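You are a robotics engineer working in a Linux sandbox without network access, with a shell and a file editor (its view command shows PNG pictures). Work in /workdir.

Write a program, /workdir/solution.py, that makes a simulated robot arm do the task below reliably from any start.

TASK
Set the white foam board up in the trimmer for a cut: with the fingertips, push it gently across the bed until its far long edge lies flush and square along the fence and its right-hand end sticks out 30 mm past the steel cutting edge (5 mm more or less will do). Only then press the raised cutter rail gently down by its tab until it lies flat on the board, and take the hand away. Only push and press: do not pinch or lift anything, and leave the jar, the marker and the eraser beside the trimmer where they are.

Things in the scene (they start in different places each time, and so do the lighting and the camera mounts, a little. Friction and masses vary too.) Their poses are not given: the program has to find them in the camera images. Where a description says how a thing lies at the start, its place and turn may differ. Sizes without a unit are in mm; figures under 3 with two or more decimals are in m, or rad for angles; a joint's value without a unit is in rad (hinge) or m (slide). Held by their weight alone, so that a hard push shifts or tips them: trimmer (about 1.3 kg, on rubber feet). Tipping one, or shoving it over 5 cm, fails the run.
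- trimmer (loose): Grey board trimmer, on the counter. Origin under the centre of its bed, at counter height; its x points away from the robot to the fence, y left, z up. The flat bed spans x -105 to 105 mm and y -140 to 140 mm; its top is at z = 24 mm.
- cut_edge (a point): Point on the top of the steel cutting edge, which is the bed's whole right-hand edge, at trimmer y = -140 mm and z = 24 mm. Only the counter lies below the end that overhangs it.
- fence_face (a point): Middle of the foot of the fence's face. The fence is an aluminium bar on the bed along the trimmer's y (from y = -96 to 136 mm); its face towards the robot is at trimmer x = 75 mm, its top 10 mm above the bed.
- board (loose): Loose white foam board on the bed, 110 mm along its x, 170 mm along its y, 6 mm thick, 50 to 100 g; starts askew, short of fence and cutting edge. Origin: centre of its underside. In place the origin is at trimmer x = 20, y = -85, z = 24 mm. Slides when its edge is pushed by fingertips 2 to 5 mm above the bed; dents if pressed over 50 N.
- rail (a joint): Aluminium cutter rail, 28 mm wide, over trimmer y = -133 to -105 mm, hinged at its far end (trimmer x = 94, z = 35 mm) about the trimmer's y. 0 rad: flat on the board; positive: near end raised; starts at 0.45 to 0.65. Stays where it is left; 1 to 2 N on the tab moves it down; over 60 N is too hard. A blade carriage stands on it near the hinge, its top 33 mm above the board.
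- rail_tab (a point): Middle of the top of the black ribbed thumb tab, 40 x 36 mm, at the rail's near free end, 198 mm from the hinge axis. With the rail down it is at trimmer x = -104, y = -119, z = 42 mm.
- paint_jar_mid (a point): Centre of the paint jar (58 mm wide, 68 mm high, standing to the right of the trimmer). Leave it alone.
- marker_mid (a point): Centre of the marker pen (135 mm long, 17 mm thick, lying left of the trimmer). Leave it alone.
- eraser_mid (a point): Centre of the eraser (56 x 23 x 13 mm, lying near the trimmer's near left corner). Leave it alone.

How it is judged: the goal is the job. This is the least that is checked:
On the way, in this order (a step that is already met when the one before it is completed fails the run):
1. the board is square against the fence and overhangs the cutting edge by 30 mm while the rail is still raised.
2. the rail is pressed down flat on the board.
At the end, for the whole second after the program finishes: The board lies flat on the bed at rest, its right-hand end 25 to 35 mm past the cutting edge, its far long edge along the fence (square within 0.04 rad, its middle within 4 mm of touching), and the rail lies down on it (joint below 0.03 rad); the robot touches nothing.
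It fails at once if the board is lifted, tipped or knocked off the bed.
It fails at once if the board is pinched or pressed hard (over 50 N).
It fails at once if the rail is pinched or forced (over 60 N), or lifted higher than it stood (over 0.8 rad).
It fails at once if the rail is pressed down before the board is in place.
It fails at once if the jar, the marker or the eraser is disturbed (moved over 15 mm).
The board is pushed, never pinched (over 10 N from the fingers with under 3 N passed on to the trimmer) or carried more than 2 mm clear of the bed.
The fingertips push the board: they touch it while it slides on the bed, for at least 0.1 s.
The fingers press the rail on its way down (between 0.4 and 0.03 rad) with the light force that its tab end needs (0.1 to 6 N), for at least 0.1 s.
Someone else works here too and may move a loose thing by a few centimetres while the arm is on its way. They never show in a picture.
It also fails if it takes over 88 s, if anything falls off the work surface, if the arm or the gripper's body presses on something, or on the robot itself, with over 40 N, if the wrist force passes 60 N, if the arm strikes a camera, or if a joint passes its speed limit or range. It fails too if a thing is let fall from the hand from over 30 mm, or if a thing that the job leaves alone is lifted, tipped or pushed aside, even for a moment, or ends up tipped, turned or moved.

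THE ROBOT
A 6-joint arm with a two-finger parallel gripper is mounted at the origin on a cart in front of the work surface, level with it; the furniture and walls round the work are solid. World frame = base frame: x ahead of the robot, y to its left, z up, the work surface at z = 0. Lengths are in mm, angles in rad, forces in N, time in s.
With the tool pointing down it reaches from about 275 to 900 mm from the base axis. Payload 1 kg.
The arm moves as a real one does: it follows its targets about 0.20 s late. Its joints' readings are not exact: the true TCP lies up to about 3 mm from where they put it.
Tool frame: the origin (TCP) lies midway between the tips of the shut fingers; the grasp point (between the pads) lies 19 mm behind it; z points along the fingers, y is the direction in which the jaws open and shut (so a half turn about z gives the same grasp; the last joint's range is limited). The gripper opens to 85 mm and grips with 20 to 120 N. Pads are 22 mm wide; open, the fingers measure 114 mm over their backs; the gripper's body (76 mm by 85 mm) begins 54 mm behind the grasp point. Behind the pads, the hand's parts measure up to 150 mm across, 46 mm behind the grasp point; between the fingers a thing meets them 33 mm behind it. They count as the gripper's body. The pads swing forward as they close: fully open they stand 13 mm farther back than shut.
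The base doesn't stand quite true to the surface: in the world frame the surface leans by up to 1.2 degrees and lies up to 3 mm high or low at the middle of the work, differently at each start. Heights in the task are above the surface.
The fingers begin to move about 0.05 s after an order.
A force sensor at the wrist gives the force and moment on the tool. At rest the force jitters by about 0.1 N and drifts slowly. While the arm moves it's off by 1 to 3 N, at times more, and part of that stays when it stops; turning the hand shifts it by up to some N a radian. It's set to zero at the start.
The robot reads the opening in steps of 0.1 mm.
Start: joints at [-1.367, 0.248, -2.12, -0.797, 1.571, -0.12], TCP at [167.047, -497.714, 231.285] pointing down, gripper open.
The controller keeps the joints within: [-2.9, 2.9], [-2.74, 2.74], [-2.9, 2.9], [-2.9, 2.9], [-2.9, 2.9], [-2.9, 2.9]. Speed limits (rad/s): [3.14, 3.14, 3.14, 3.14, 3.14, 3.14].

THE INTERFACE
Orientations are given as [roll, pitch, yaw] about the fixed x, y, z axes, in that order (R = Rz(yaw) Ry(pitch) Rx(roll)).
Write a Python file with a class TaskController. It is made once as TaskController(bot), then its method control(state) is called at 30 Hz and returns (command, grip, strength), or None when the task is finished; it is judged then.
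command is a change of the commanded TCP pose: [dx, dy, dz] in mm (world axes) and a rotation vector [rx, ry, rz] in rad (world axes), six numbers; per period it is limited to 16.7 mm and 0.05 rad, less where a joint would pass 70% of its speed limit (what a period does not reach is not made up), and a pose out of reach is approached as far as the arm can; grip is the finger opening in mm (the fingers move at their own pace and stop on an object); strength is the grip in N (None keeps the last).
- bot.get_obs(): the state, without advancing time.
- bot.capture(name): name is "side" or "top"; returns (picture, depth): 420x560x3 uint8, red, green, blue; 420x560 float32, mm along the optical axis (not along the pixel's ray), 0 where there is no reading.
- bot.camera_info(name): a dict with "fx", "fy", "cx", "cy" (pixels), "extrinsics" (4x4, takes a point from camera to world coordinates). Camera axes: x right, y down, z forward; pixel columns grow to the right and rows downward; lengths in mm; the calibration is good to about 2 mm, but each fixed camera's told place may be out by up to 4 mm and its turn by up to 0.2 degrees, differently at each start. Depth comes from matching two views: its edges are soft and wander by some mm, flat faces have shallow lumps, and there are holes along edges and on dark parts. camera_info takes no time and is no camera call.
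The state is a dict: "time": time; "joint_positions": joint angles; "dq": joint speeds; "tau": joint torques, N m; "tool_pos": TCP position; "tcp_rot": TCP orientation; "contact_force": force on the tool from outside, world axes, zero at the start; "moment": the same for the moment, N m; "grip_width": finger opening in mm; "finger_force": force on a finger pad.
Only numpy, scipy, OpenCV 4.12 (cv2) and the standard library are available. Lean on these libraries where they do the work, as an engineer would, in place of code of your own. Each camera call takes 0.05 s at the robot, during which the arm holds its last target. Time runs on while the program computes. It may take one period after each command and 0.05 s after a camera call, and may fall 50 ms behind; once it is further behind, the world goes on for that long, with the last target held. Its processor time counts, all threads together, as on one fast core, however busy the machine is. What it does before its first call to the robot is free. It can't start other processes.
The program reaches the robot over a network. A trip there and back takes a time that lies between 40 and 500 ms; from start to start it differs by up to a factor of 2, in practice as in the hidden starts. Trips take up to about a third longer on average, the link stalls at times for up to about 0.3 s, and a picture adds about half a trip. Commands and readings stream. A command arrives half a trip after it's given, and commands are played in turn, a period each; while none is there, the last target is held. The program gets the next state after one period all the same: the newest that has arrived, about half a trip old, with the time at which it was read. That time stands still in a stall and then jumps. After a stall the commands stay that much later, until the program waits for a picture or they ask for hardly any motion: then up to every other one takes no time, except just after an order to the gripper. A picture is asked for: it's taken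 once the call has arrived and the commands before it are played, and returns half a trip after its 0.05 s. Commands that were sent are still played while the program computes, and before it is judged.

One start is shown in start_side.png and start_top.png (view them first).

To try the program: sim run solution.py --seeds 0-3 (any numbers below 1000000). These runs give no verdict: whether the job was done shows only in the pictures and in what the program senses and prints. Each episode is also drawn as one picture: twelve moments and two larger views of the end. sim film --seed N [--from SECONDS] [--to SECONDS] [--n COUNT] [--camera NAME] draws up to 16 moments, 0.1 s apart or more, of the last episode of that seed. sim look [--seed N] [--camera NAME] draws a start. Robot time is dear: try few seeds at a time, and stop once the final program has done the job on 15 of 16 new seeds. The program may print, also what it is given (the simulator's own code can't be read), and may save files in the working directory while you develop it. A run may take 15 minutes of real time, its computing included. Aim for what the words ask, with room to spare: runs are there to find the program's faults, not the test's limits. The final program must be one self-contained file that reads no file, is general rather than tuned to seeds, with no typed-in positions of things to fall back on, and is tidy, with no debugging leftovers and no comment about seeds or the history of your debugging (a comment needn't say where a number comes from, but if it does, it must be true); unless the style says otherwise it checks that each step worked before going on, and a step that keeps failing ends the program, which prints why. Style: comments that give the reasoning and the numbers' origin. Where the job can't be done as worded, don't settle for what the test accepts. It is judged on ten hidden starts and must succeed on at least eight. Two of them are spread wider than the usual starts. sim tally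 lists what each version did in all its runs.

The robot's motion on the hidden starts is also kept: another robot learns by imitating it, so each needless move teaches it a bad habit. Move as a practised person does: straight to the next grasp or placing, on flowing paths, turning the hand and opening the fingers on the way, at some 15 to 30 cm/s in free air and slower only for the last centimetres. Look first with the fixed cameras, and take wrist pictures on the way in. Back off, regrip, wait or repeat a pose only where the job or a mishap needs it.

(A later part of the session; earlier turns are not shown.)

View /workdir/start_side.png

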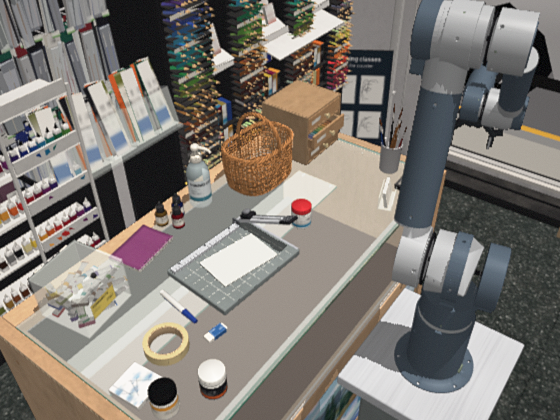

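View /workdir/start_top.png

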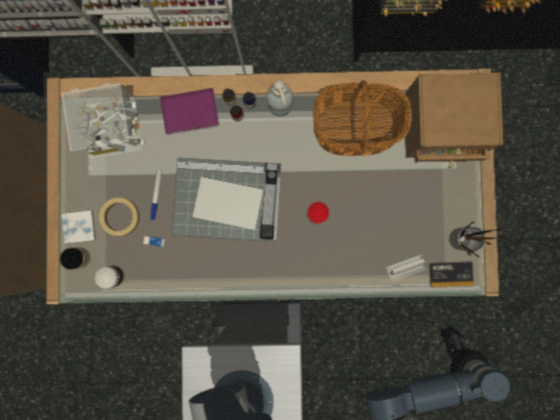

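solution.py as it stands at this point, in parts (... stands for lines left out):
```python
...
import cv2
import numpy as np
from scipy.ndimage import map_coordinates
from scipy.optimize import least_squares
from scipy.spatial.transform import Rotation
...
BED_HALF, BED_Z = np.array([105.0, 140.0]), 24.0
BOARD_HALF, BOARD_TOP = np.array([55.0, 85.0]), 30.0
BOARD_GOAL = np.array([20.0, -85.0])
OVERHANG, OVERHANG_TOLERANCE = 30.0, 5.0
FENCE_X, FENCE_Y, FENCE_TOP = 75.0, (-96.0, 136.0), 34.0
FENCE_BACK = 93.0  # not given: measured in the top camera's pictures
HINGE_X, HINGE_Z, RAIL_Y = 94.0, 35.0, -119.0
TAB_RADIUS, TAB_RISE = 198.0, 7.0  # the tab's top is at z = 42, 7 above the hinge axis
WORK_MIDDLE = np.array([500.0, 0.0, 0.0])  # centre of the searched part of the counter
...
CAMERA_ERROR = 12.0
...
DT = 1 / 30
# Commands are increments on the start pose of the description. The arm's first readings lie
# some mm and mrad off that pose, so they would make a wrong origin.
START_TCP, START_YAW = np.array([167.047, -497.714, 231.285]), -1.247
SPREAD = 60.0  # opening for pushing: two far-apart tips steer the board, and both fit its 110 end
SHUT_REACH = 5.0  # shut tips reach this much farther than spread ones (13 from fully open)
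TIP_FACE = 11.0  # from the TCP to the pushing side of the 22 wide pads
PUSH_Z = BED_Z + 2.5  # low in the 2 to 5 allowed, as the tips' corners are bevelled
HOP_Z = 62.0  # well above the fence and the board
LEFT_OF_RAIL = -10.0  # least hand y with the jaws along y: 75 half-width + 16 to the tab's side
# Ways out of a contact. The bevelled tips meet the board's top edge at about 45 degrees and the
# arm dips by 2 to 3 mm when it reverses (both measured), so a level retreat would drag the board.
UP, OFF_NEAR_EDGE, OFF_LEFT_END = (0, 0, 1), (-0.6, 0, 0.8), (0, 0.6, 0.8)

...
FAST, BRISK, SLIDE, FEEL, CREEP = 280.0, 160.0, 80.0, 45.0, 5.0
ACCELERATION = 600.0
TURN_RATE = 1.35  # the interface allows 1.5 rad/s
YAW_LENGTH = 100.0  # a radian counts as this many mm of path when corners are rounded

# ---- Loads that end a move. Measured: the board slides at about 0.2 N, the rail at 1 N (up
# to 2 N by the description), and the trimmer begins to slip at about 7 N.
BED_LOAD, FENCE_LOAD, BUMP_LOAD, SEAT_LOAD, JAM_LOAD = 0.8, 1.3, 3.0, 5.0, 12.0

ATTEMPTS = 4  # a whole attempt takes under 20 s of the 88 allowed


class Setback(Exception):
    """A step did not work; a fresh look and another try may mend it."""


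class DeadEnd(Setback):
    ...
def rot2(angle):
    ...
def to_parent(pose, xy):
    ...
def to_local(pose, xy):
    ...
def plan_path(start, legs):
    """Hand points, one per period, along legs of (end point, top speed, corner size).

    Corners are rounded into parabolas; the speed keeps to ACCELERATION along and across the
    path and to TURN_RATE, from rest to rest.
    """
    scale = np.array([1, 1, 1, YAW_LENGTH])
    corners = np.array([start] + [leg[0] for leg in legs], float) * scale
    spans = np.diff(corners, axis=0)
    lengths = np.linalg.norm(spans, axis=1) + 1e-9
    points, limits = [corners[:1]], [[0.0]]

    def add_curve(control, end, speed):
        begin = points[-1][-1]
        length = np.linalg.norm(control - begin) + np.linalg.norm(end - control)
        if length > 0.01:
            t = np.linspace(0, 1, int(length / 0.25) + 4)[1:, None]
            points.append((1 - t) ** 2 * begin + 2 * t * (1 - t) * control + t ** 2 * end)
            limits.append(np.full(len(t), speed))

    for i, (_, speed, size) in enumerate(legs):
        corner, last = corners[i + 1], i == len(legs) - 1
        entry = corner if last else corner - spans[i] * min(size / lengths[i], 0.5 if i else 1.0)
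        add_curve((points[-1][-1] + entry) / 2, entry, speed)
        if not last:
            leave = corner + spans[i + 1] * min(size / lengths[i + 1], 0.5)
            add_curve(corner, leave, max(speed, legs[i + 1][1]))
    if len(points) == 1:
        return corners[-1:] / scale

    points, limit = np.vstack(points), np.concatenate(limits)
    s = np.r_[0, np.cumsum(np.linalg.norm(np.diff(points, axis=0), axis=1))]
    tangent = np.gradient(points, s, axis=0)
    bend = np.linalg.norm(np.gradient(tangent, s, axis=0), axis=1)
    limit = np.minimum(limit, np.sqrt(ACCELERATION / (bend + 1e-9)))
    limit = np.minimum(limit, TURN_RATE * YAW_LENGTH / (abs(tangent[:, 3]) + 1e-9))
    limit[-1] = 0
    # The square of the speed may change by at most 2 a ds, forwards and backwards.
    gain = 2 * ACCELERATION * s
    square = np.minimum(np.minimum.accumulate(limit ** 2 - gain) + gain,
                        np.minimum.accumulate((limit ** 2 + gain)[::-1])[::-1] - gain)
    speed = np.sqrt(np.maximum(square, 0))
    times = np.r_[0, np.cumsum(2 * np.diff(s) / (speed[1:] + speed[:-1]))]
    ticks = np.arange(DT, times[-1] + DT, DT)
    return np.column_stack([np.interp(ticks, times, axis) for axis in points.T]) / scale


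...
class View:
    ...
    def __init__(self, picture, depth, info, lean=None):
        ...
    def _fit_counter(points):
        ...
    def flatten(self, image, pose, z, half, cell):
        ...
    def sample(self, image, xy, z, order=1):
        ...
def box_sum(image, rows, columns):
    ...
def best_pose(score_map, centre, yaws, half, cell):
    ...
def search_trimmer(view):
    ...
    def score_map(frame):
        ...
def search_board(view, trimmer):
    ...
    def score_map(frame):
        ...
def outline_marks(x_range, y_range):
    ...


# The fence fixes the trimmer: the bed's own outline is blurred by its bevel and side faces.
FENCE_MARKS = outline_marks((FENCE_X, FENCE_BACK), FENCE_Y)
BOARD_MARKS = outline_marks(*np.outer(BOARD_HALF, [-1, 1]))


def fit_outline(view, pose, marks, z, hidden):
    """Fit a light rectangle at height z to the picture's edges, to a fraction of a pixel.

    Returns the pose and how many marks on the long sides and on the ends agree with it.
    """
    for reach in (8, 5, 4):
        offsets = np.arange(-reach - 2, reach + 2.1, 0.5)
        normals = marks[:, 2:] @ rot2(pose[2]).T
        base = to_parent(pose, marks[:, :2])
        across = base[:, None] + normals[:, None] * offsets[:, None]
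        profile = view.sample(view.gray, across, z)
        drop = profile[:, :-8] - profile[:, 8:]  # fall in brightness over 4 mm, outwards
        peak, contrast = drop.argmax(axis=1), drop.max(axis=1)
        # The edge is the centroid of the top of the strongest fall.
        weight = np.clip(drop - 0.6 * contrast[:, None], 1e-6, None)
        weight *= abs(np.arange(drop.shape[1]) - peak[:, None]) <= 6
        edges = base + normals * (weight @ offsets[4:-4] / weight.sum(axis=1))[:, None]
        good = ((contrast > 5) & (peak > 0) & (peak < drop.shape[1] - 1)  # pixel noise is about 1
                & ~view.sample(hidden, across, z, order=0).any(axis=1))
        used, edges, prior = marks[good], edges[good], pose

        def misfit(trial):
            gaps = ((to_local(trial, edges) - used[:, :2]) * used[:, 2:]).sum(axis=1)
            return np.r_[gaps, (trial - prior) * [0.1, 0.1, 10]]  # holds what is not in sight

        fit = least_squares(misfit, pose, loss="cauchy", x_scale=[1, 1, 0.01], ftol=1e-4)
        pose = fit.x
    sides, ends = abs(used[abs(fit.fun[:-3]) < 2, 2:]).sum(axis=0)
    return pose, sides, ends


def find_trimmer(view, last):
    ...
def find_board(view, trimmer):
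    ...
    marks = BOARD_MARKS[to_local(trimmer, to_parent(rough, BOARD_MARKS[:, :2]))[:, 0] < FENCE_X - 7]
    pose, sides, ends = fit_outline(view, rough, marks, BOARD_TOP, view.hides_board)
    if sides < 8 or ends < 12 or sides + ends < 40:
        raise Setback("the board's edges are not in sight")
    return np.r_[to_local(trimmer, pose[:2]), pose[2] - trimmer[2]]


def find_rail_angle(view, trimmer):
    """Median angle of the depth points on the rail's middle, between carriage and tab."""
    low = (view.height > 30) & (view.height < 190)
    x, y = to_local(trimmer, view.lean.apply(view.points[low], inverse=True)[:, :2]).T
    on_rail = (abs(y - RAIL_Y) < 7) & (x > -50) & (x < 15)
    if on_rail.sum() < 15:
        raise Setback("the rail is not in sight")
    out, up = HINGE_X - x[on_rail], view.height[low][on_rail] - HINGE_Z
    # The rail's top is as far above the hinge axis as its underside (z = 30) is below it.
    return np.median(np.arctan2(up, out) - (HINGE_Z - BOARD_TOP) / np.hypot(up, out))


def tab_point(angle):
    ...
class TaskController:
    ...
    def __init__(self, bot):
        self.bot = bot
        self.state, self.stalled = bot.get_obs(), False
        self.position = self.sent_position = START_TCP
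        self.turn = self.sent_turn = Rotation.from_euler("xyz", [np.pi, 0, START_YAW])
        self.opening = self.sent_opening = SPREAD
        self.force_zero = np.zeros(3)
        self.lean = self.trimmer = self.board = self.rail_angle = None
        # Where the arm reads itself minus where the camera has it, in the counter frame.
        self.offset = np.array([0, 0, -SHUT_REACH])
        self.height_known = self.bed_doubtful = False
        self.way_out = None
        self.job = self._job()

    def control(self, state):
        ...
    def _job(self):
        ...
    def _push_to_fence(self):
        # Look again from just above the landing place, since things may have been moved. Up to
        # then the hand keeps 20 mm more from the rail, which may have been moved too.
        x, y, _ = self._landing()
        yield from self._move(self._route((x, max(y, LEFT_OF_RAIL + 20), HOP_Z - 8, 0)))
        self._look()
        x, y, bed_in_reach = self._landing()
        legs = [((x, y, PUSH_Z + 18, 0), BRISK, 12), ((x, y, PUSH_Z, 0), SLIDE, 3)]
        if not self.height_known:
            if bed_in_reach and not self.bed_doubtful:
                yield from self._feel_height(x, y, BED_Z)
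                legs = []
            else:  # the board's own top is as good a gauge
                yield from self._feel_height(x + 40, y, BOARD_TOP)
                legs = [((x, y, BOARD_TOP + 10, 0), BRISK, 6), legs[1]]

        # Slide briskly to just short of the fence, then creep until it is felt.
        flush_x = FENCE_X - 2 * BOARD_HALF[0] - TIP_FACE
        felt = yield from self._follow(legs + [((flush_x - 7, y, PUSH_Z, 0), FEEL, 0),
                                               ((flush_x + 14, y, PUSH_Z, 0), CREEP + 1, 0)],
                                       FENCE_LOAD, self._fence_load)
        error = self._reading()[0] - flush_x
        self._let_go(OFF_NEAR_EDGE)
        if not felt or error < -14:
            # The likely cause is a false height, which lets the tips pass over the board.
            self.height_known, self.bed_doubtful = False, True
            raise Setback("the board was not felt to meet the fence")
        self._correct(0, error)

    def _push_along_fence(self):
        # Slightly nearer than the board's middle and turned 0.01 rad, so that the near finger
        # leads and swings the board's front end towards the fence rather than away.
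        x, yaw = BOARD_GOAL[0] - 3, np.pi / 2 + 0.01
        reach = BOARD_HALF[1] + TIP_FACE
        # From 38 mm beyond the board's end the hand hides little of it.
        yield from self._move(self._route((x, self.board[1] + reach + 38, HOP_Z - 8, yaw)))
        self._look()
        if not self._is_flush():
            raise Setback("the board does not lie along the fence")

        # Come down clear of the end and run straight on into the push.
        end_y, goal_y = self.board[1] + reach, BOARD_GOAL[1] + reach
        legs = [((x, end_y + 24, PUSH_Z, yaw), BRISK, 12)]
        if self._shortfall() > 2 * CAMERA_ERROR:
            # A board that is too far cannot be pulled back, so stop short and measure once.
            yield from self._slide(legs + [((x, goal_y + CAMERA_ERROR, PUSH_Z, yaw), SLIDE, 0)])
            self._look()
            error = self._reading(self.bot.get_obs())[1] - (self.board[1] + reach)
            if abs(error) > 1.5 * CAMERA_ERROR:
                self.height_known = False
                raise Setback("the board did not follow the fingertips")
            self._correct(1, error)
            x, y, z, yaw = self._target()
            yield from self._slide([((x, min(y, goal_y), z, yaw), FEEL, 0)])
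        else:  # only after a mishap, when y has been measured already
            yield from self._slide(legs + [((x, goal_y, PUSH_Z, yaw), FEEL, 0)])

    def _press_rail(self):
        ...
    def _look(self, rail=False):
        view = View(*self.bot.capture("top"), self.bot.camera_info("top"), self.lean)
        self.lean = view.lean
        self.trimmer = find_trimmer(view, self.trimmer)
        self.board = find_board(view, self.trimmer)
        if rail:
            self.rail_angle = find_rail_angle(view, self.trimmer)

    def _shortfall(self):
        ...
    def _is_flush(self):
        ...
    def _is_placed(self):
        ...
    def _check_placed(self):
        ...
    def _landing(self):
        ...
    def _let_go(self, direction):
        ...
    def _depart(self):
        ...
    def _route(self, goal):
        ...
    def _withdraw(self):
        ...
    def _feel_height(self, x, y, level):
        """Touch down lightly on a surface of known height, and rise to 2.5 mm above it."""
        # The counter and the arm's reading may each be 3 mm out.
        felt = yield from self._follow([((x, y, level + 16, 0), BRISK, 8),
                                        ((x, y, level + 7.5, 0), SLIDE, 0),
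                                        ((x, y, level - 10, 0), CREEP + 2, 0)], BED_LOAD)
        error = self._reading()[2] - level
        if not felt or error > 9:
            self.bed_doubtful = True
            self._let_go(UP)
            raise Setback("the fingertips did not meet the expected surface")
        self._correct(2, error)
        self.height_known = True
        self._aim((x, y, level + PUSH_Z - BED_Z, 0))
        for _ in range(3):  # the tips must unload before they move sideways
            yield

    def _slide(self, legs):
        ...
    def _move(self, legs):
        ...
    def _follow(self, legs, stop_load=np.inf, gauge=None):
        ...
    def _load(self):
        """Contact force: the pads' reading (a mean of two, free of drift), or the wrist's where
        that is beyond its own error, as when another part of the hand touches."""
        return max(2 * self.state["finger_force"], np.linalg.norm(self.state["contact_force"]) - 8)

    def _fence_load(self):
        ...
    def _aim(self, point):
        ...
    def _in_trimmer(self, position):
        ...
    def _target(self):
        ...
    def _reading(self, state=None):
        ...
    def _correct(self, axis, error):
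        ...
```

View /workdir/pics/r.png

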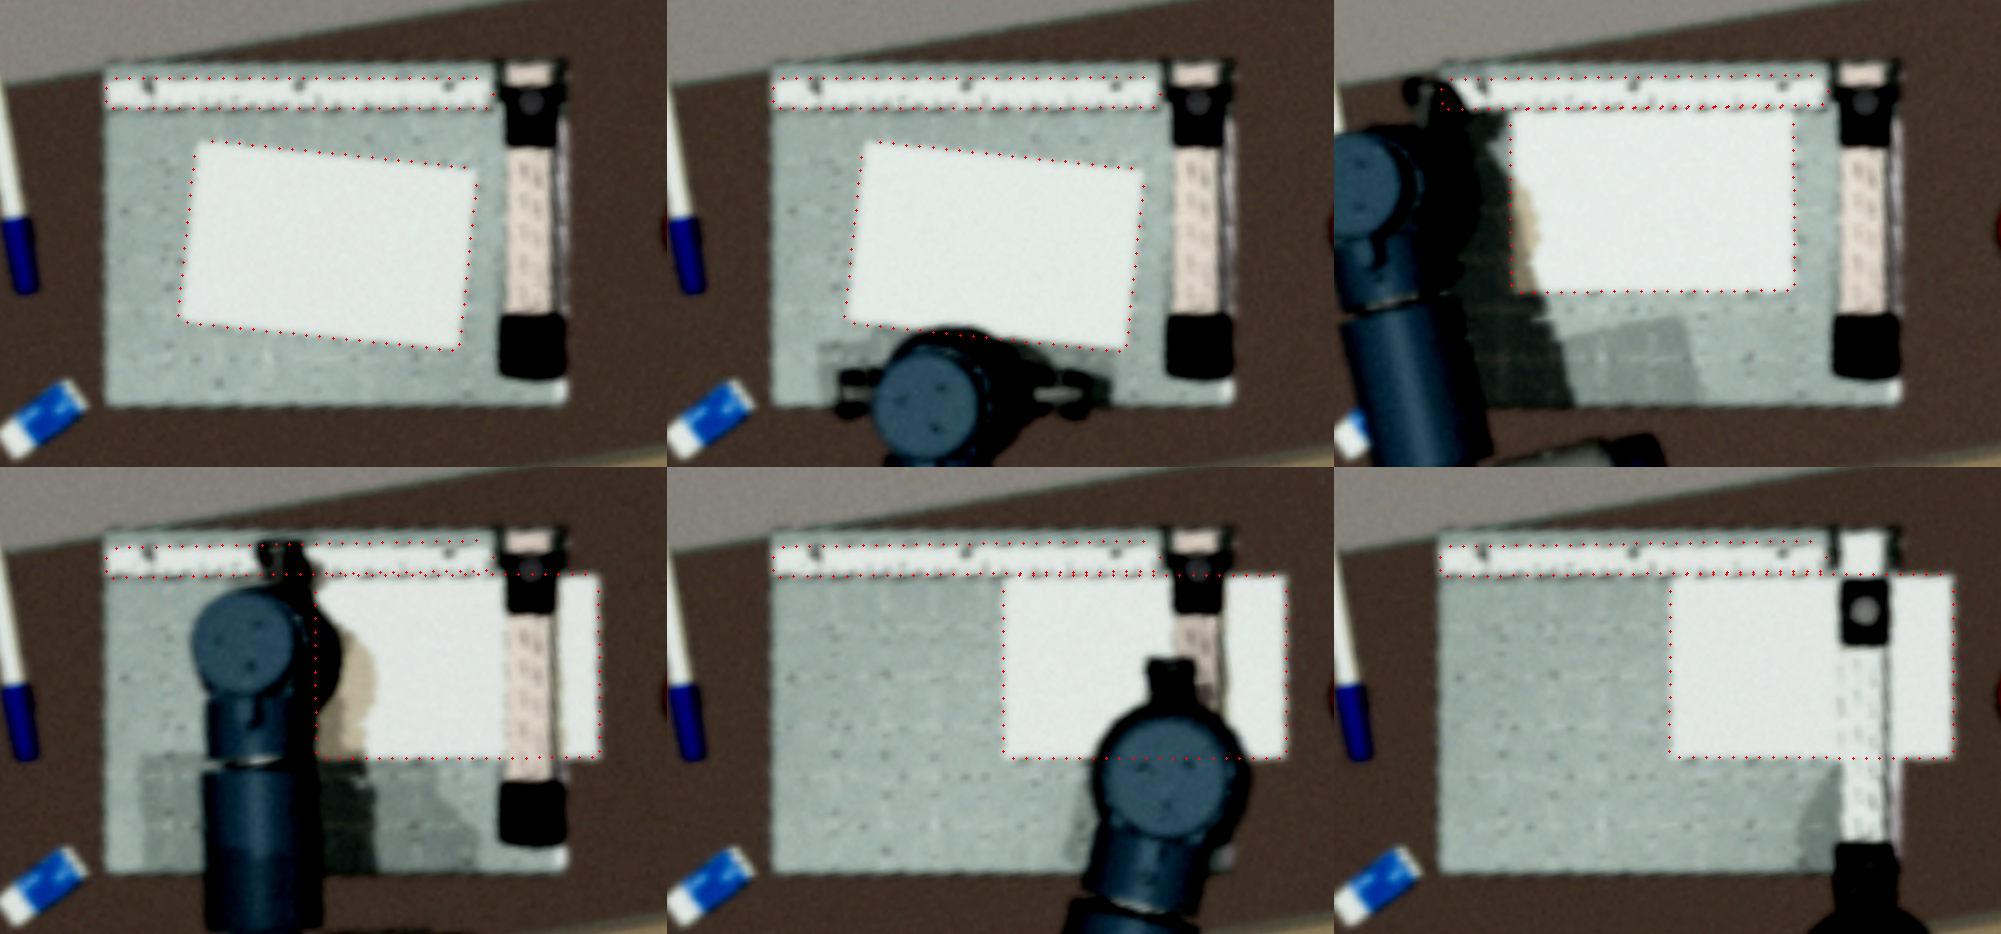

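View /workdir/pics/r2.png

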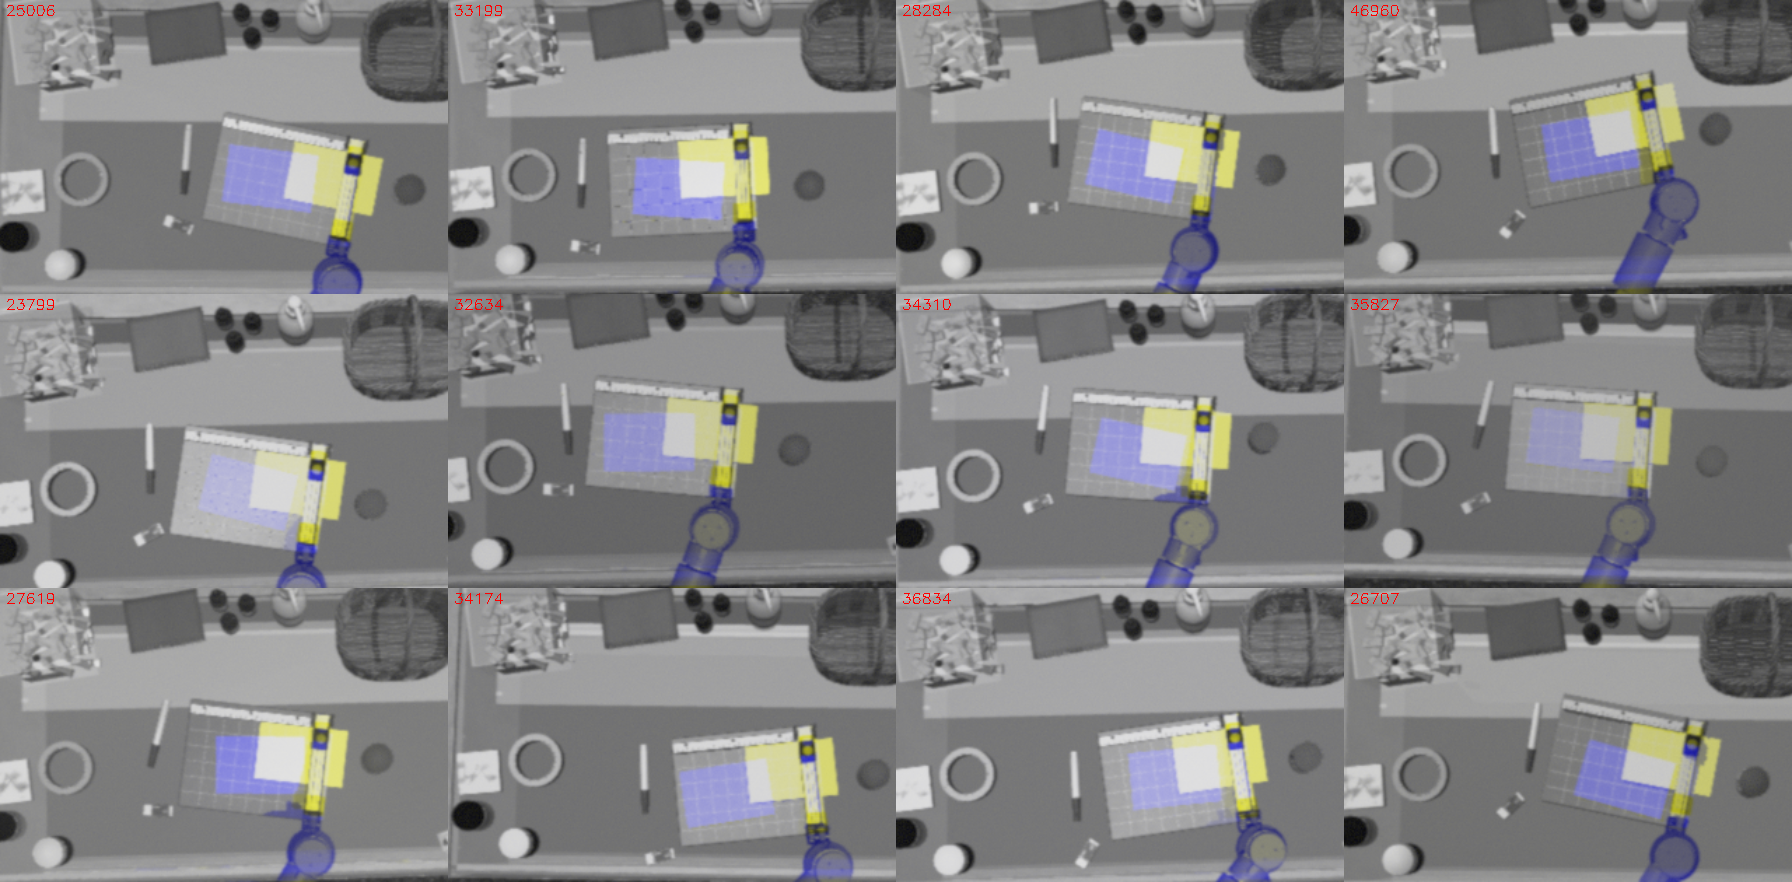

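```bash
cd /workdir; cat > v8.py <<'E'
import pickle,sys,numpy as np,cv2
from solution import *
np.set_printoptions(precision=0,suppress=True,linewidth=220)
log,pics=pickle.load(open('data/r_%s.pkl'%sys.argv[1],'rb'))
p=[x for x in pics if x[0]=='top']
V=View(*p[0][1:]); T=find_trimmer(V,None); W=View(*p[-1][1:],V.lean)
xs=np.arange(66,112,1.5); print('    ',xs)
for y0 in (-90,-40,10,60,100):
  for v in (V,W):
    g=np.stack(np.meshgrid(xs,np.arange(y0,y0+30),indexing='ij'),-1)
    print('%4d'%y0,v.sample(v.gray,to_parent(T,g),34).mean(1))
E
python3 v8.py 23799; python3 v8.py 25006
```

```text
     [ 66.  68.  69.  70.  72.  74.  75.  76.  78.  80.  81.  82.  84.  86.  87.  88.  90.  92.  93.  94.  96.  98.  99. 100. 102. 104. 105. 106. 108. 110. 111.]
 -90 [184. 184. 181. 177. 172. 171. 180. 194. 205. 210. 213. 214. 212. 208. 205. 201. 198. 191. 181. 179. 178. 177. 171. 158. 141. 127. 119. 117. 117. 117. 117.]
 -90 [216. 216. 216. 212. 205. 194. 191. 198. 205. 210. 213. 214. 212. 207. 204. 200. 198. 191. 180. 178. 177. 176. 171. 158. 141. 126. 118. 116. 116. 117. 117.]
 -40 [182. 181. 178. 173. 167. 166. 181. 196. 206. 212. 214. 216. 217. 217. 217. 215. 209. 199. 187. 181. 178. 175. 168. 155. 137. 123. 117. 116. 116. 117. 117.]
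 -40 [216. 216. 215. 212. 205. 195. 195. 200. 206. 211. 214. 216. 216. 216. 216. 214. 209. 198. 187. 180. 177. 174. 167. 154. 136. 123. 116. 115. 116. 117. 117.]
  10 [181. 180. 178. 174. 169. 166. 178. 193. 202. 209. 213. 213. 211. 207. 204. 201. 197. 189. 179. 177. 175. 173. 166. 154. 137. 123. 118. 116. 117. 117. 117.]
  10 [179. 179. 177. 173. 169. 166. 178. 192. 202. 209. 212. 212. 211. 206. 203. 200. 196. 187. 177. 175. 173. 172. 166. 153. 137. 123. 118. 116. 116. 116. 117.]
  60 [180. 180. 177. 173. 167. 166. 177. 191. 201. 209. 212. 215. 216. 217. 216. 214. 208. 195. 183. 178. 176. 174. 168. 155. 138. 126. 122. 124. 132. 141. 150.]
  60 [179. 179. 176. 172. 166. 165. 176. 190. 201. 208. 211. 214. 216. 216. 216. 213. 207. 194. 182. 177. 175. 173. 167. 154. 138. 126. 121. 124. 131. 141. 150.]
 100 [179. 179. 176. 171. 167. 167. 180. 196. 206. 211. 211. 209. 205. 201. 198. 197. 194. 187. 179. 177. 176. 174. 168. 158. 149. 146. 151. 157. 160. 162. 162.]
 100 [179. 178. 175. 171. 166. 166. 179. 196. 205. 210. 210. 209. 205. 201. 197. 196. 193. 185. 178. 176. 175. 173. 167. 157. 148. 146. 151. 156. 160. 161. 161.]
     [ 66.  68.  69.  70.  72.  74.  75.  76.  78.  80.  81.  82.  84.  86.  87.  88.  90.  92.  93.  94.  96.  98.  99. 100. 102. 104. 105. 106. 108. 110. 111.]
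 -90 [142. 141. 140. 138. 139. 145. 164. 186. 197. 205. 208. 209. 208. 203. 197. 191. 186. 174. 158. 147. 140. 137. 133. 127. 119. 114. 114. 115. 116. 116. 116.]
 -90 [212. 211. 211. 208. 204. 195. 191. 196. 201. 205. 208. 209. 207. 202. 197. 192. 186. 174. 158. 147. 140. 136. 132. 126. 119. 114. 113. 114. 116. 116. 116.]
 -40 [143. 143. 142. 140. 141. 148. 165. 188. 201. 206. 209. 211. 212. 213. 213. 211. 206. 192. 170. 153. 142. 138. 135. 128. 120. 115. 114. 115. 116. 117. 119.]
 -40 [213. 213. 212. 209. 204. 195. 192. 199. 203. 206. 208. 210. 211. 212. 213. 211. 205. 191. 170. 153. 143. 138. 134. 127. 120. 115. 114. 114. 115. 117. 120.]
  10 [144. 144. 144. 142. 143. 150. 166. 186. 199. 203. 206. 208. 208. 205. 202. 199. 194. 185. 166. 152. 144. 139. 135. 130. 126. 128. 136. 146. 155. 161. 164.]
  10 [144. 144. 144. 142. 143. 150. 166. 186. 198. 203. 206. 208. 208. 205. 201. 198. 194. 184. 166. 152. 144. 139. 135. 130. 125. 127. 135. 145. 154. 160. 163.]
  60 [145. 145. 144. 143. 145. 152. 171. 193. 205. 210. 211. 213. 215. 217. 217. 216. 210. 195. 174. 156. 146. 142. 138. 135. 134. 141. 152. 159. 164. 165. 165.]
  60 [146. 145. 144. 143. 145. 152. 171. 192. 205. 210. 211. 213. 215. 217. 217. 216. 210. 195. 174. 157. 146. 141. 138. 134. 134. 141. 152. 159. 163. 165. 165.]
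 100 [147. 147. 147. 145. 146. 153. 171. 193. 205. 211. 213. 212. 211. 208. 203. 200. 195. 184. 168. 155. 147. 143. 141. 138. 137. 143. 153. 160. 164. 165. 166.]
 100 [146. 146. 146. 145. 147. 153. 171. 192. 204. 211. 213. 212. 210. 207. 204. 201. 195. 183. 167. 154. 147. 143. 140. 137. 137. 143. 153. 160. 164. 165. 165.]
```

```bash
cd /workdir; cat > ed.py <<'E'
s=open('solution.py').read()
def rep(a,b):
    global s
    assert s.count(a)==1,(s.count(a),a); s=s.replace(a,b)
a=s.index("def fit_outline("); b=s.index("def find_rail_angle")
s=s[:a]+'''def find_edges(view, pose, marks, reach, z, hidden):
    """The marks that have a light-to-dark edge within `reach`, and where those edges are."""
    offsets = np.arange(-reach - 2, reach + 2.1, 0.5)
    normals = marks[:, 2:] @ rot2(pose[2]).T
    base = to_parent(pose, marks[:, :2])
    across = base[:, None] + normals[:, None] * offsets[:, None]
    profile = view.sample(view.gray, across, z)
    drop = profile[:, :-8] - profile[:, 8:]  # fall in brightness over 4 mm, outwards
    peak, contrast = drop.argmax(axis=1), drop.max(axis=1)
    # The edge is the centroid of the top of the strongest fall.
    weight = np.clip(drop - 0.6 * contrast[:, None], 1e-6, None)
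    weight *= abs(np.arange(drop.shape[1]) - peak[:, None]) <= 6
    edges = base + normals * (weight @ offsets[4:-4] / weight.sum(axis=1))[:, None]
    # It must stay dark beyond, unlike a screw or the thin seam between board and fence.
    lasting = (view.sample(view.gray, edges - 3 * normals, z)
               - view.sample(view.gray, edges + 5 * normals, z))
    good = ((np.minimum(contrast, lasting) > 5)  # pixel noise is about 1
            & (peak > 0) & (peak < drop.shape[1] - 1)
            & ~view.sample(hidden, across, z, order=0).any(axis=1))
    return marks[good], edges[good]


def fit_outline(view, pose, passes, z, hidden):
    """Fit a light rectangle at height z to the picture, in passes of (marks, reach).

    Returns the pose and how many marks on the long sides and on the ends agree with it.
    """
    for marks, reach in passes:
        used, edges = find_edges(view, pose, marks, reach, z, hidden)

        def misfit(trial, prior=pose):
            gaps = ((to_local(trial, edges) - used[:, :2]) * used[:, 2:]).sum(axis=1)
            return np.r_[gaps, (trial - prior) * [0.1, 0.1, 10]]  # holds what is not in sight

        fit = least_squares(misfit, pose, loss="cauchy", x_scale=[1, 1, 0.01], ftol=1e-4)
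        pose = fit.x
    sides, ends = abs(used[abs(fit.fun[:-3]) < 2, 2:]).sum(axis=0)
    return pose, sides, ends


def find_trimmer(view, last):
    """The trimmer's pose on the counter; `last` is its pose in the picture before, or None."""
    rough = search_trimmer(view)
    close = [(FENCE_MARKS, 4), (FENCE_MARKS, 4)]
    # The wide pass leaves out the fence's back, which it would confuse with the bed's far edge.
    tries = [(rough, [(FENCE_MARKS[FENCE_MARKS[:, 2] < 1], 9)] + close)]
    if last is not None and (abs(rough - last) < [10, 10, 0.07]).all():
        tries.insert(0, (last, close))
    for start, passes in tries:
        pose, sides, ends = fit_outline(view, start, passes, FENCE_TOP, view.hides_fence)
        if sides >= 50 and ends >= 3:
            return pose
    raise Setback("the trimmer's fence is not in sight")


def find_board(view, trimmer):
    """The board's pose in the trimmer's frame."""
    rough = search_board(view, trimmer)
    # Next to the equally light fence the board shows no true edge.
    marks = BOARD_MARKS[to_local(trimmer, to_parent(rough, BOARD_MARKS[:, :2]))[:, 0] < FENCE_X - 7]
    pose, sides, ends = fit_outline(view, rough, [(marks, 6), (marks, 4), (marks, 4)], BOARD_TOP,
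                                    view.hides_board)
    if sides < 8 or ends < 12 or sides + ends < 40:
        raise Setback("the board's edges are not in sight")
    return np.r_[to_local(trimmer, pose[:2]), pose[2] - trimmer[2]]


'''+s[b:]
rep("PUSH_Z = BED_Z + 2.5 ","PUSH_Z = BED_Z + 2.8 "); rep("rise to 2.5 mm above it","rise to pushing height above it")
open('solution.py','w').write(s)
E
python3 ed.py; cat > t2.py <<'E'
import pickle,glob,time,numpy as np,solution as S
np.set_printoptions(precision=3,suppress=True,linewidth=200)
o=S.fit_outline; cnt=[]
def f(*a):
    r=o(*a); cnt.append((int(r[1]),int(r[2]))); return r
S.fit_outline=f
for fn in sorted(glob.glob('data/r_*')):
    log,pics=pickle.load(open(fn,'rb')); T=lean=T0=None; print(fn)
    for n,im,dep,info in pics:
        if n!='top': continue
        V=S.View(im,dep,info,lean); lean=V.lean; cnt.clear()
        try:
            T=S.find_trimmer(V,T); B=S.find_board(V,T); T0=T if T0 is None else T0; c=list(cnt)
            print('  ',T-T0,B,c,'cold',np.abs(S.find_trimmer(V,None)-T).max().round(1))
        except S.Setback as e: print('  ',e,cnt)
E
OMP_NUM_THREADS=1 python3 t2.py
```

```text
data/r_23799.pkl
   [0. 0. 0.] [-7.27   3.203 -0.103] [(189, 11), (164, 104)] cold 0.0
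   [ 0.005 -0.153  0.002] [-8.039  3.412 -0.107] [(189, 12), (104, 104)] cold 0.0
   [-1.005 -1.566  0.005] [20.705 10.453  0.002] [(113, 5), (82, 99)] cold 1.8
   [-1.004  0.11   0.   ] [ 21.126 -74.51    0.005] [(103, 10), (52, 48)] cold 1.9
   [-0.388  0.624 -0.005] [ 21.495 -87.192   0.009] [(153, 10), (18, 102)] cold 1.9
   [-0.392  0.965 -0.007] [ 21.477 -87.497   0.005] [(152, 12), (67, 100)] cold 2.4
data/r_25006.pkl
   [0. 0. 0.] [-3.836 28.797  0.073] [(222, 12), (164, 104)] cold 0.0
   [0.005 0.021 0.   ] [-3.839 28.756  0.073] [(221, 12), (99, 104)] cold 0.0
   [-0.211 -0.502  0.001] [19.492 25.033  0.003] [(140, 8), (78, 102)] cold 0.0
   [-0.163  0.224 -0.002] [ 19.916 -88.633   0.001] [(122, 12), (51, 49)] cold 0.0
   [-0.102  0.152 -0.002] [ 19.838 -88.234  -0.003] [(179, 12), (25, 90)] cold 0.0
   [-0.066  0.301 -0.002] [ 20.015 -88.405   0.002] [(180, 12), (71, 85)] cold 0.0
data/r_26707.pkl
   [0. 0. 0.] [-32.953  -7.267  -0.073] [(224, 12), (163, 55)] cold 0.0
   [-0.008 -0.094  0.   ] [-33.254  -7.116  -0.071] [(225, 12), (102, 58)] cold 0.0
   [-0.009  1.075 -0.001] [20.722 -3.316  0.003] [(106, 6), (82, 67)] cold 0.0
   [-0.161  0.333 -0.002] [ 20.64  -74.472   0.006] [(105, 12), (46, 47)] cold 0.1
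   [-0.087  0.123 -0.001] [ 20.96  -85.298   0.005] [(179, 12), (28, 72)] cold 0.0
   [-0.074  0.093 -0.001] [ 20.948 -85.15    0.005] [(179, 12), (69, 102)] cold 0.0
data/r_27619.pkl
   [0. 0. 0.] [-8.856 -8.573  0.108] [(222, 12), (158, 64)] cold 0.0
   [ 0.004 -0.041 -0.   ] [-8.42  -8.553  0.106] [(223, 12), (94, 57)] cold 0.0
   [-0.238 -0.145 -0.001] [ 19.915 -12.848   0.001] [(109, 6), (82, 51)] cold 0.1
   [-0.088  0.202 -0.002] [ 20.039 -72.111   0.009] [(102, 12), (45, 47)] cold 0.0
   [-0.104  0.081 -0.001] [ 20.159 -84.87    0.004] [(178, 12), (21, 102)] cold 0.0
   [-0.075  0.244 -0.002] [ 20.073 -85.075   0.004] [(178, 12), (69, 102)] cold 0.0
data/r_28284.pkl
   [0. 0. 0.] [-18.563  20.866  -0.096] [(219, 12), (164, 104)] cold 0.0
   [ 0.013  0.145 -0.   ] [-18.657  20.656  -0.094] [(217, 12), (90, 103)] cold 0.0
   [-0.467  0.529  0.001] [19.925 24.378  0.001] [(126, 6), (78, 89)] cold 0.0
   [-0.426  0.297 -0.002] [ 20.931 -86.446   0.01 ] [(92, 12), (49, 42)] cold 1.5
   [-0.356  0.524 -0.004] [ 20.163 -86.185  -0.002] [(169, 12), (17, 95)] cold 0.0
   [-0.316  0.724 -0.004] [ 20.5   -86.547   0.003] [(170, 12), (70, 99)] cold 0.0
data/r_32634.pkl
   [0. 0. 0.] [-13.132  26.699   0.102] [(218, 12), (164, 104)] cold 0.0
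   [ 0.029  0.06  -0.   ] [-13.24   26.626   0.105] [(218, 12), (106, 97)] cold 0.0
   [-0.446  0.115 -0.   ] [20.404 19.962  0.001] [(134, 12), (82, 102)] cold 0.1
   [-0.58   0.352 -0.004] [ 20.629 -73.073   0.001] [(84, 12), (50, 51)] cold 0.1
   [-0.251  0.336 -0.003] [ 20.1   -85.043   0.   ] [(173, 12), (16, 102)] cold 0.0
   [-0.183  0.309 -0.003] [ 20.279 -85.039  -0.002] [(176, 12), (71, 102)] cold 0.0
data/r_33199.pkl
   [0. 0. 0.] [-16.367   4.607  -0.106] [(211, 12), (164, 104)] cold 0.0
   [ 0.017 -0.037  0.   ] [-16.615   4.627  -0.105] [(211, 12), (91, 104)] cold 0.0
   [-0.838  0.099  0.   ] [20.645 10.435  0.007] [(117, 6), (79, 69)] cold 0.0
   [-0.891  0.624 -0.007] [ 21.713 -83.767   0.011] [(112, 12), (45, 50)] cold 0.0
   [-0.586  0.507 -0.006] [ 20.924 -83.839   0.013] [(164, 12), (13, 99)] cold 0.0
   [-0.633  0.659 -0.006] [ 21.205 -83.978   0.012] [(163, 12), (73, 99)] cold 0.0
data/r_34174.pkl
   [0. 0. 0.] [-11.026  41.3     0.064] [(222, 12), (164, 104)] cold 0.0
   [-0.017 -0.055  0.   ] [-11.735  41.348   0.065] [(221, 12), (88, 100)] cold 0.0
   [ 0.031 -0.071 -0.   ] [20.427 39.909 -0.003] [(172, 12), (82, 99)] cold 0.0
   [-0.235  0.068 -0.001] [ 20.611 -71.812   0.002] [(130, 12), (51, 51)] cold 0.1
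   [-0.002 -0.02   0.   ] [ 20.683 -85.305  -0.001] [(192, 12), (30, 102)] cold 0.0
   [-0.072  0.072 -0.001] [ 20.771 -85.346  -0.002] [(188, 12), (75, 102)] cold 0.0
data/r_34310.pkl
   [0. 0. 0.] [-17.134   3.929  -0.146] [(217, 12), (164, 97)] cold 0.0
   [-0.039 -0.039 -0.001] [-17.575   3.952  -0.145] [(217, 12), (87, 80)] cold 0.0
   [ 0.032 -0.097 -0.   ] [20.172 11.882  0.001] [(154, 6), (82, 102)] cold 0.1
   [-0.1   -0.162  0.001] [ 19.986 -73.059  -0.001] [(97, 12), (54, 51)] cold 0.1
   [-0.03  -0.01  -0.001] [ 19.988 -85.668  -0.002] [(186, 12), (23, 102)] cold 0.0
   [-0.012  0.251 -0.001] [ 20.227 -85.959  -0.002] [(184, 12), (70, 102)] cold 0.0
data/r_35827.pkl
   [0. 0. 0.] [-0.65  15.816 -0.055] [(195, 12), (164, 104)] cold 0.0
   [-0.056 -0.021  0.   ] [-1.148 15.901 -0.053] [(200, 12), (90, 93)] cold 0.0
   [-0.104  0.094 -0.001] [20.268 18.722 -0.001] [(151, 6), (82, 102)] cold 0.0
   [-0.373  0.275 -0.003] [ 20.482 -74.917   0.004] [(92, 12), (55, 51)] cold 0.0
   [ 0.077 -0.122  0.002] [ 19.203 -85.502  -0.004] [(177, 12), (16, 102)] cold 0.0
   [-0.159  0.353 -0.002] [ 20.366 -85.881  -0.001] [(169, 12), (67, 99)] cold 0.0
data/r_36834.pkl
   [0. 0. 0.] [-2.656  3.607 -0.04 ] [(217, 12), (164, 104)] cold 0.0
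   [ 0.02  -0.038  0.   ] [-3.143  3.632 -0.039] [(216, 12), (84, 104)] cold 0.0
   [ 0.012 -0.851  0.002] [19.959  8.435  0.001] [(130, 6), (82, 75)] cold 0.0
   [-0.172 -0.017 -0.001] [ 20.002 -73.915   0.002] [(125, 12), (55, 51)] cold 0.0
   [-0.049 -0.016 -0.001] [ 19.916 -85.249   0.001] [(181, 12), (33, 78)] cold 0.0
   [-0.031  0.066 -0.   ] [ 19.971 -85.306   0.   ] [(183, 12), (67, 88)] cold 0.0
data/r_46960.pkl
   [0. 0. 0.] [-12.251   5.602  -0.032] [(223, 12), (164, 98)] cold 0.0
   [ 0.026 -0.148  0.   ] [-12.447   5.807  -0.034] [(223, 12), (86, 92)] cold 0.0
   [-0.375  0.375 -0.   ] [20.46   7.902  0.001] [(123, 6), (82, 102)] cold 0.0
   [-0.356  0.106 -0.003] [ 20.711 -82.446   0.005] [(105, 12), (54, 50)] cold 0.1
   [-0.342  0.11  -0.003] [ 20.642 -85.709   0.005] [(104, 12), (53, 42)] cold 0.1
   [-0.143  0.062 -0.002] [ 20.586 -86.136   0.013] [(178, 12), (22, 80)] cold 0.0
   [-0.207  0.333 -0.002] [ 20.24  -86.335   0.007] [(180, 12), (70, 102)] cold 0.0
```

```bash
cd /workdir; cat > ed.py <<'E'
s=open('solution.py').read()
def rep(a,b):
    global s
    assert s.count(a)==1,(s.count(a),a); s=s.replace(a,b)
a=s.index("def find_trimmer("); b=s.index("def find_board")
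s=s[:a]+'''def find_trimmer(view, last=None, marks=None):
    """The trimmer's pose on the counter, and the fence's marks as they appear in this place.

    Light and shade shift each edge by up to 1 mm. While the trimmer stays near its `last` pose,
    fitting the marks as they first appeared cancels that, whichever of them are hidden.
    """
    def fit(start, passes):
        pose, sides, ends = fit_outline(view, start, passes, FENCE_TOP, view.hides_fence)
        return pose if sides >= 50 and ends >= 3 else None

    rough = search_trimmer(view)
    if last is not None and (abs(rough - last) < [10, 10, 0.07]).all():
        pose = fit(last, [(marks, 4)] * 2)
        if pose is not None:
            return pose, marks
    # The wide pass leaves out the fence's back, which it would confuse with the bed's far edge.
    pose = fit(rough, [(FENCE_MARKS[FENCE_MARKS[:, 2] < 1], 9)] + [(FENCE_MARKS, 4)] * 2)
    if pose is None:
        raise Setback("the trimmer's fence is not in sight")
    seen, edges = find_edges(view, pose, FENCE_MARKS, 4, FENCE_TOP, view.hides_fence)
    unseen = FENCE_MARKS[~(FENCE_MARKS[:, None] == seen).all(axis=2).any(axis=1)]
    return pose, np.r_[np.c_[to_local(pose, edges), seen[:, 2:]], unseen]


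'''+s[b:]
rep("self.trimmer = find_trimmer(view, self.trimmer)","self.trimmer, self.fence_marks = find_trimmer(view, self.trimmer, self.fence_marks)")
rep("self.lean = self.trimmer = self.board","self.lean = self.trimmer = self.fence_marks = self.board")
open('solution.py','w').write(s)
E
python3 ed.py; cat > t2.py <<'E'
import pickle,glob,time,os,sys,numpy as np,solution as S
np.set_printoptions(precision=3,suppress=True,linewidth=200)
def centre(V,T,x0,x1,z,half):
    ys=np.arange(-150,-88,.25); g=np.stack(np.meshgrid(np.arange(x0,x1),ys,indexing='ij'),-1)
    p=V.sample(V.gray,S.to_parent(T,g),z).mean(0); d=np.gradient(p)
    def pk(d,c):
        w=np.clip(d-0.5*d[abs(ys-c)<5].max(),0,None)*(abs(ys-c)<5); return w@ys/w.sum()
    return (pk(-d,-119-half)+pk(d,-119+half))/2
for fn in sorted(glob.glob('data/r_*'),key=os.path.getmtime)[-int(sys.argv[1]):]:
    log,pics=pickle.load(open(fn,'rb')); T=lean=T0=M=None; dev=[]
    for n,im,dep,info in pics:
        if n!='top': continue
        V=S.View(im,dep,info,lean); lean=V.lean
        T,M=S.find_trimmer(V,T,M); B=S.find_board(V,T)
        if T0 is None:
            T0=T; tp=S.tab_point(S.find_rail_angle(V,T)); tab=centre(V,T,tp[0]-8,tp[0]+8,tp[2]-5,18)
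        dev.append(T-T0)
    car=centre(V,T,42,50,52,15)
    print(fn,'maxdev',np.abs(dev).max(0),'final',B,'tab y %.1f carriage y %.1f'%(tab,car))
E
OMP_NUM_THREADS=1 python3 t2.py 12
```

```text
data/r_25006.pkl maxdev [0.171 0.073 0.002] final [ 19.524 -88.247  -0.001] tab y -119.2 carriage y -119.8
data/r_33199.pkl maxdev [0.055 0.109 0.   ] final [ 20.016 -83.535   0.006] tab y -120.8 carriage y -119.9
data/r_28284.pkl maxdev [0.156 0.308 0.002] final [ 19.662 -86.215  -0.002] tab y -117.8 carriage y -118.5
data/r_46960.pkl maxdev [0.101 0.14  0.001] final [ 19.799 -86.153   0.004] tab y -117.3 carriage y -116.8
data/r_23799.pkl maxdev [0.294 0.372 0.003] final [ 19.98  -86.915  -0.004] tab y -118.8 carriage y -119.0
data/r_32634.pkl maxdev [0.229 0.138 0.002] final [ 19.468 -84.877  -0.006] tab y -117.6 carriage y -119.1
data/r_34310.pkl maxdev [0.228 0.294 0.002] final [ 19.815 -85.745  -0.005] tab y -117.0 carriage y -117.5
data/r_35827.pkl maxdev [0.283 0.277 0.003] final [ 19.617 -85.574  -0.005] tab y -118.5 carriage y -118.7
data/r_27619.pkl maxdev [0.079 0.124 0.001] final [ 19.717 -84.958   0.002] tab y -118.2 carriage y -117.9
data/r_34174.pkl maxdev [0.23  0.203 0.002] final [ 20.381 -85.171  -0.004] tab y -118.9 carriage y -117.9
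data/r_36834.pkl maxdev [0.191 0.185 0.002] final [ 19.606 -85.185  -0.002] tab y -118.9 carriage y -118.7
data/r_26707.pkl maxdev [0.112 0.113 0.001] final [ 20.645 -85.134   0.003] tab y -118.0 carriage y -117.6
```

```bash
cd /workdir; cat > ed.py <<'E'
s=open('solution.py').read()
def rep(a,b):
    global s
    assert s.count(a)==1,(s.count(a),a); s=s.replace(a,b)
rep('''            else:  # the board's own top is as good a gauge
                yield from self._feel_height(x + 40, y, BOARD_TOP)''','''            else:  # the board's own top is as good a gauge, where the bed is under it
                yield from self._feel_height(max(x + 48, 20 - BED_HALF[0]), y, BOARD_TOP)''')
rep('''np.linalg.norm(self.state["contact_force"]) - 8)''','''np.linalg.norm(self.state["contact_force"]) - 10)''')
rep('''    s = np.r_[0, np.cumsum(np.linalg.norm(np.diff(points, axis=0), axis=1))]''','''    steps = np.linalg.norm(np.diff(points, axis=0), axis=1) + 1e-9
    s = np.r_[0, np.cumsum(steps)]''')
rep("np.cumsum(2 * np.diff(s) / (speed[1:] + speed[:-1]))","np.cumsum(2 * steps / (speed[1:] + speed[:-1]))")
rep("  # only after a mishap, when y has been measured already","  # a small rest that an earlier attempt has left")
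rep("a whole attempt takes under 20 s of the 88 allowed","a whole attempt takes about 20 s of the 88 allowed")
open('solution.py','w').write(s)
E
python3 ed.py
mk(){ cat solution.py hooks.txt > $1; cat >> $1 <<E

_H=TaskController
class TaskController(_H):
    n=0
    def _look(s,rail=False):
        super()._look(rail); s.n+=1
        $2
E
}
mk fa.py "if s.n==1: s.trimmer=s.trimmer+[25,-30,.08]; s.board=s.board+[10,-10,0]"
mk fb.py "if s.n==2: s.board=s.board+[28,0,0]"
mk fc.py "if s.n==5: s.board=s.board+[-5,0,0]
        if s.n==6: s.board=s.board+[-5,0,0]"
mk fd.py "if s.n==4: s.board=s.board+[0,-7,0]"
sim run fa.py --seeds 12 | grep -v drawn;sim run fb.py --seeds 13| grep -v drawn;sim run fc.py --seeds 14| grep -v drawn;sim run fd.py --seeds 15| grep -v drawn
```

```text
seed 12: ran (20.62 s, 0.45 s of it while the program computed)
  peaks (forces smoothed over 0.04 s; joint_speed as a share of its limit): {'wrist_N': 13.24, 'joint_speed': 0.37}
  printed:
    0.0 look [ -3.797 -44.056  -0.132] [-12.078  -4.504  -0.121] rail 0.58
    3.0 look [ -3.82  -44.064  -0.131] [-12.749  -4.38   -0.122] 
    5.3 corr z 1.2
    8.1 corr x 0.5
    9.9 look [ -3.523 -44.207  -0.131] [19.876  2.843 -0.001] 
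    12.1 look [ -3.561 -44.357  -0.128] [ 18.748 -70.083  -0.004] 
    12.1 corr y -2.5
    14.7 look [ -3.622 -44.279  -0.129] [ 19.021 -85.167  -0.005] 
    18.8 look [ -3.627 -44.156  -0.129] [ 19.133 -85.374  -0.007] rail -0.03
    Done: the rail is down and the board overhangs by 30.4 mm.
    id 32867
    to_fence/follow clear 2.6..2.8; slide clear 1.1..3.8; 5.3s 12.8N push_to_fence/feel_height; 8.0s 6.5N push_to_fence/follow; 11.3s 5.3N push_along_fence/slide; 17.6s 10.8N press_rail/follow
    seat z 0.41037574564381174
1 run
seed 13: ran (40.02 s, 0.84 s of it while the program computed)
  peaks (forces smoothed over 0.04 s; joint_speed as a share of its limit): {'wrist_N': 14.05, 'joint_speed': 0.54}
  printed:
    0.0 look [-33.475 -46.725  -0.097] [-16.87   30.15   -0.158] rail 0.62
    3.1 look [-33.465 -46.647  -0.097] [-16.985  30.118  -0.158] 
    4.3 corr z 8.1
    Attempt 1 failed: the board was not felt to meet the fence.
    10.0 look [-33.471 -46.689  -0.097] [-14.402  30.207  -0.16 ] rail 0.60
    11.1 look [-33.449 -46.614  -0.097] [-14.528  30.161  -0.161] 
    14.6 corr z -5.9
    17.8 corr x -1.3
    19.6 look [-33.301 -46.642  -0.098] [19.495 39.01   0.002] 
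    22.6 look [-33.153 -46.882  -0.094] [ 17.844 -71.632   0.001] 
    22.6 corr y -0.7
    25.3 look [-33.334 -46.8    -0.096] [ 15.967 -85.102   0.002] 
    Attempt 2 failed: the board is not in place.
    26.8 look [-33.325 -46.765  -0.096] [ 15.966 -85.167   0.   ] rail 0.63
    29.2 look [-33.323 -46.763  -0.096] [ 15.527 -85.235   0.006] 
    31.8 corr x -0.1
    33.8 look [-33.335 -46.824  -0.096] [ 19.33  -84.462  -0.006] 
    38.2 look [-33.306 -46.481  -0.096] [ 19.332 -84.794  -0.006] rail 0.01
    Done: the rail is down and the board overhangs by 29.8 mm.
    id 25620
    to_fence/follow clear 0.1..6.0; slide clear 3.4..3.4; 4.3s 14.3N push_to_fence/feel_height; 14.6s 14.4N push_to_fence/feel_height; 17.8s 6.3N push_to_fence/follow; 21.2s 5.9N push_along_fence/slide; 31.7s 4.7N push_to_fence/follow; 37.0s 12.0N press_rail/follow
    seat z 0.38187542847447276
1 run
seed 14: ran (31.42 s, 0.68 s of it while the program computed)
  peaks (forces smoothed over 0.04 s; joint_speed as a share of its limit): {'wrist_N': 18.29, 'joint_speed': 0.52}
  printed:
    0.0 look [33.923 -5.567  0.147] [-9.411 17.676 -0.153] rail 0.54
    3.4 look [33.917 -5.479  0.147] [-9.391 17.565 -0.154] 
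    5.5 corr z 0.2
    8.7 corr x 3.1
    10.5 look [33.95  -5.441  0.147] [19.711 26.981 -0.001] 
    13.2 look [34.139 -5.61   0.149] [ 16.341 -67.873   0.003] 
    13.2 corr y -4.7
    16.0 look [33.946 -5.554  0.147] [ 14.934 -84.651   0.002] 
    Attempt 1 failed: the board is not in place.
    17.5 look [33.997 -5.54   0.148] [ 14.726 -84.842   0.002] rail 0.56
    19.9 look [33.996 -5.546  0.148] [ 14.522 -84.908   0.006] 
    22.8 corr x -0.3
    24.8 look [34.009 -5.587  0.148] [ 19.475 -83.248  -0.007] 
    29.2 look [33.913 -5.195  0.148] [ 19.471 -83.664  -0.005] rail 0.01
    Done: the rail is down and the board overhangs by 28.7 mm.
    id 43290
    to_fence/follow clear 2.5..3.1; slide clear 3.6..3.7; 5.5s 17.7N push_to_fence/feel_height; 8.6s 7.5N push_to_fence/follow; 12.1s 6.3N push_along_fence/slide; 22.7s 8.8N push_to_fence/follow; 28.0s 14.5N press_rail/follow
    seat z -0.12602616537570555
1 run
seed 15: ran (25.71 s, 0.68 s of it while the program computed)
  peaks (forces smoothed over 0.04 s; joint_speed as a share of its limit): {'wrist_N': 14.74, 'joint_speed': 0.38}
  printed:
    0.0 look [16.564 37.638 -0.181] [-7.966 -8.017 -0.048] rail 0.53
    3.4 look [16.551 37.655 -0.181] [-8.267 -8.052 -0.047] 
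    5.6 corr z 0.6
    8.8 corr x 2.5
    10.7 look [16.862 37.385 -0.179] [19.743 -5.107 -0.   ] 
    13.1 look [16.8   37.449 -0.178] [ 19.643 -71.251   0.003] 
    13.1 corr y 5.4
    15.5 look [16.701 37.362 -0.178] [ 19.338 -78.294   0.002] 
    Attempt 1 failed: the board is not in place.
    16.8 look [16.709 37.31  -0.178] [ 19.716 -78.245  -0.   ] rail 0.55
    18.9 look [11.035  3.113 -0.166] [ 18.693 -43.8    -0.012] 
    20.7 look [16.152 37.899 -0.183] [  20.78 -100.64    0.01] 
    20.7 corr y -6.9
    22.6 look [16.277 37.849 -0.182] [  20.253 -101.334    0.015] 
    Attempt 2 failed: the board sticks out too far.
    Stopping with the job not done.
    id 24765
    to_fence/follow clear 2.6..2.8; slide clear 1.2..3.3; 5.6s 13.9N push_to_fence/feel_height; 8.8s 8.5N push_along_fence/move/follow
    seat z 120.29818614688944
1 run
```

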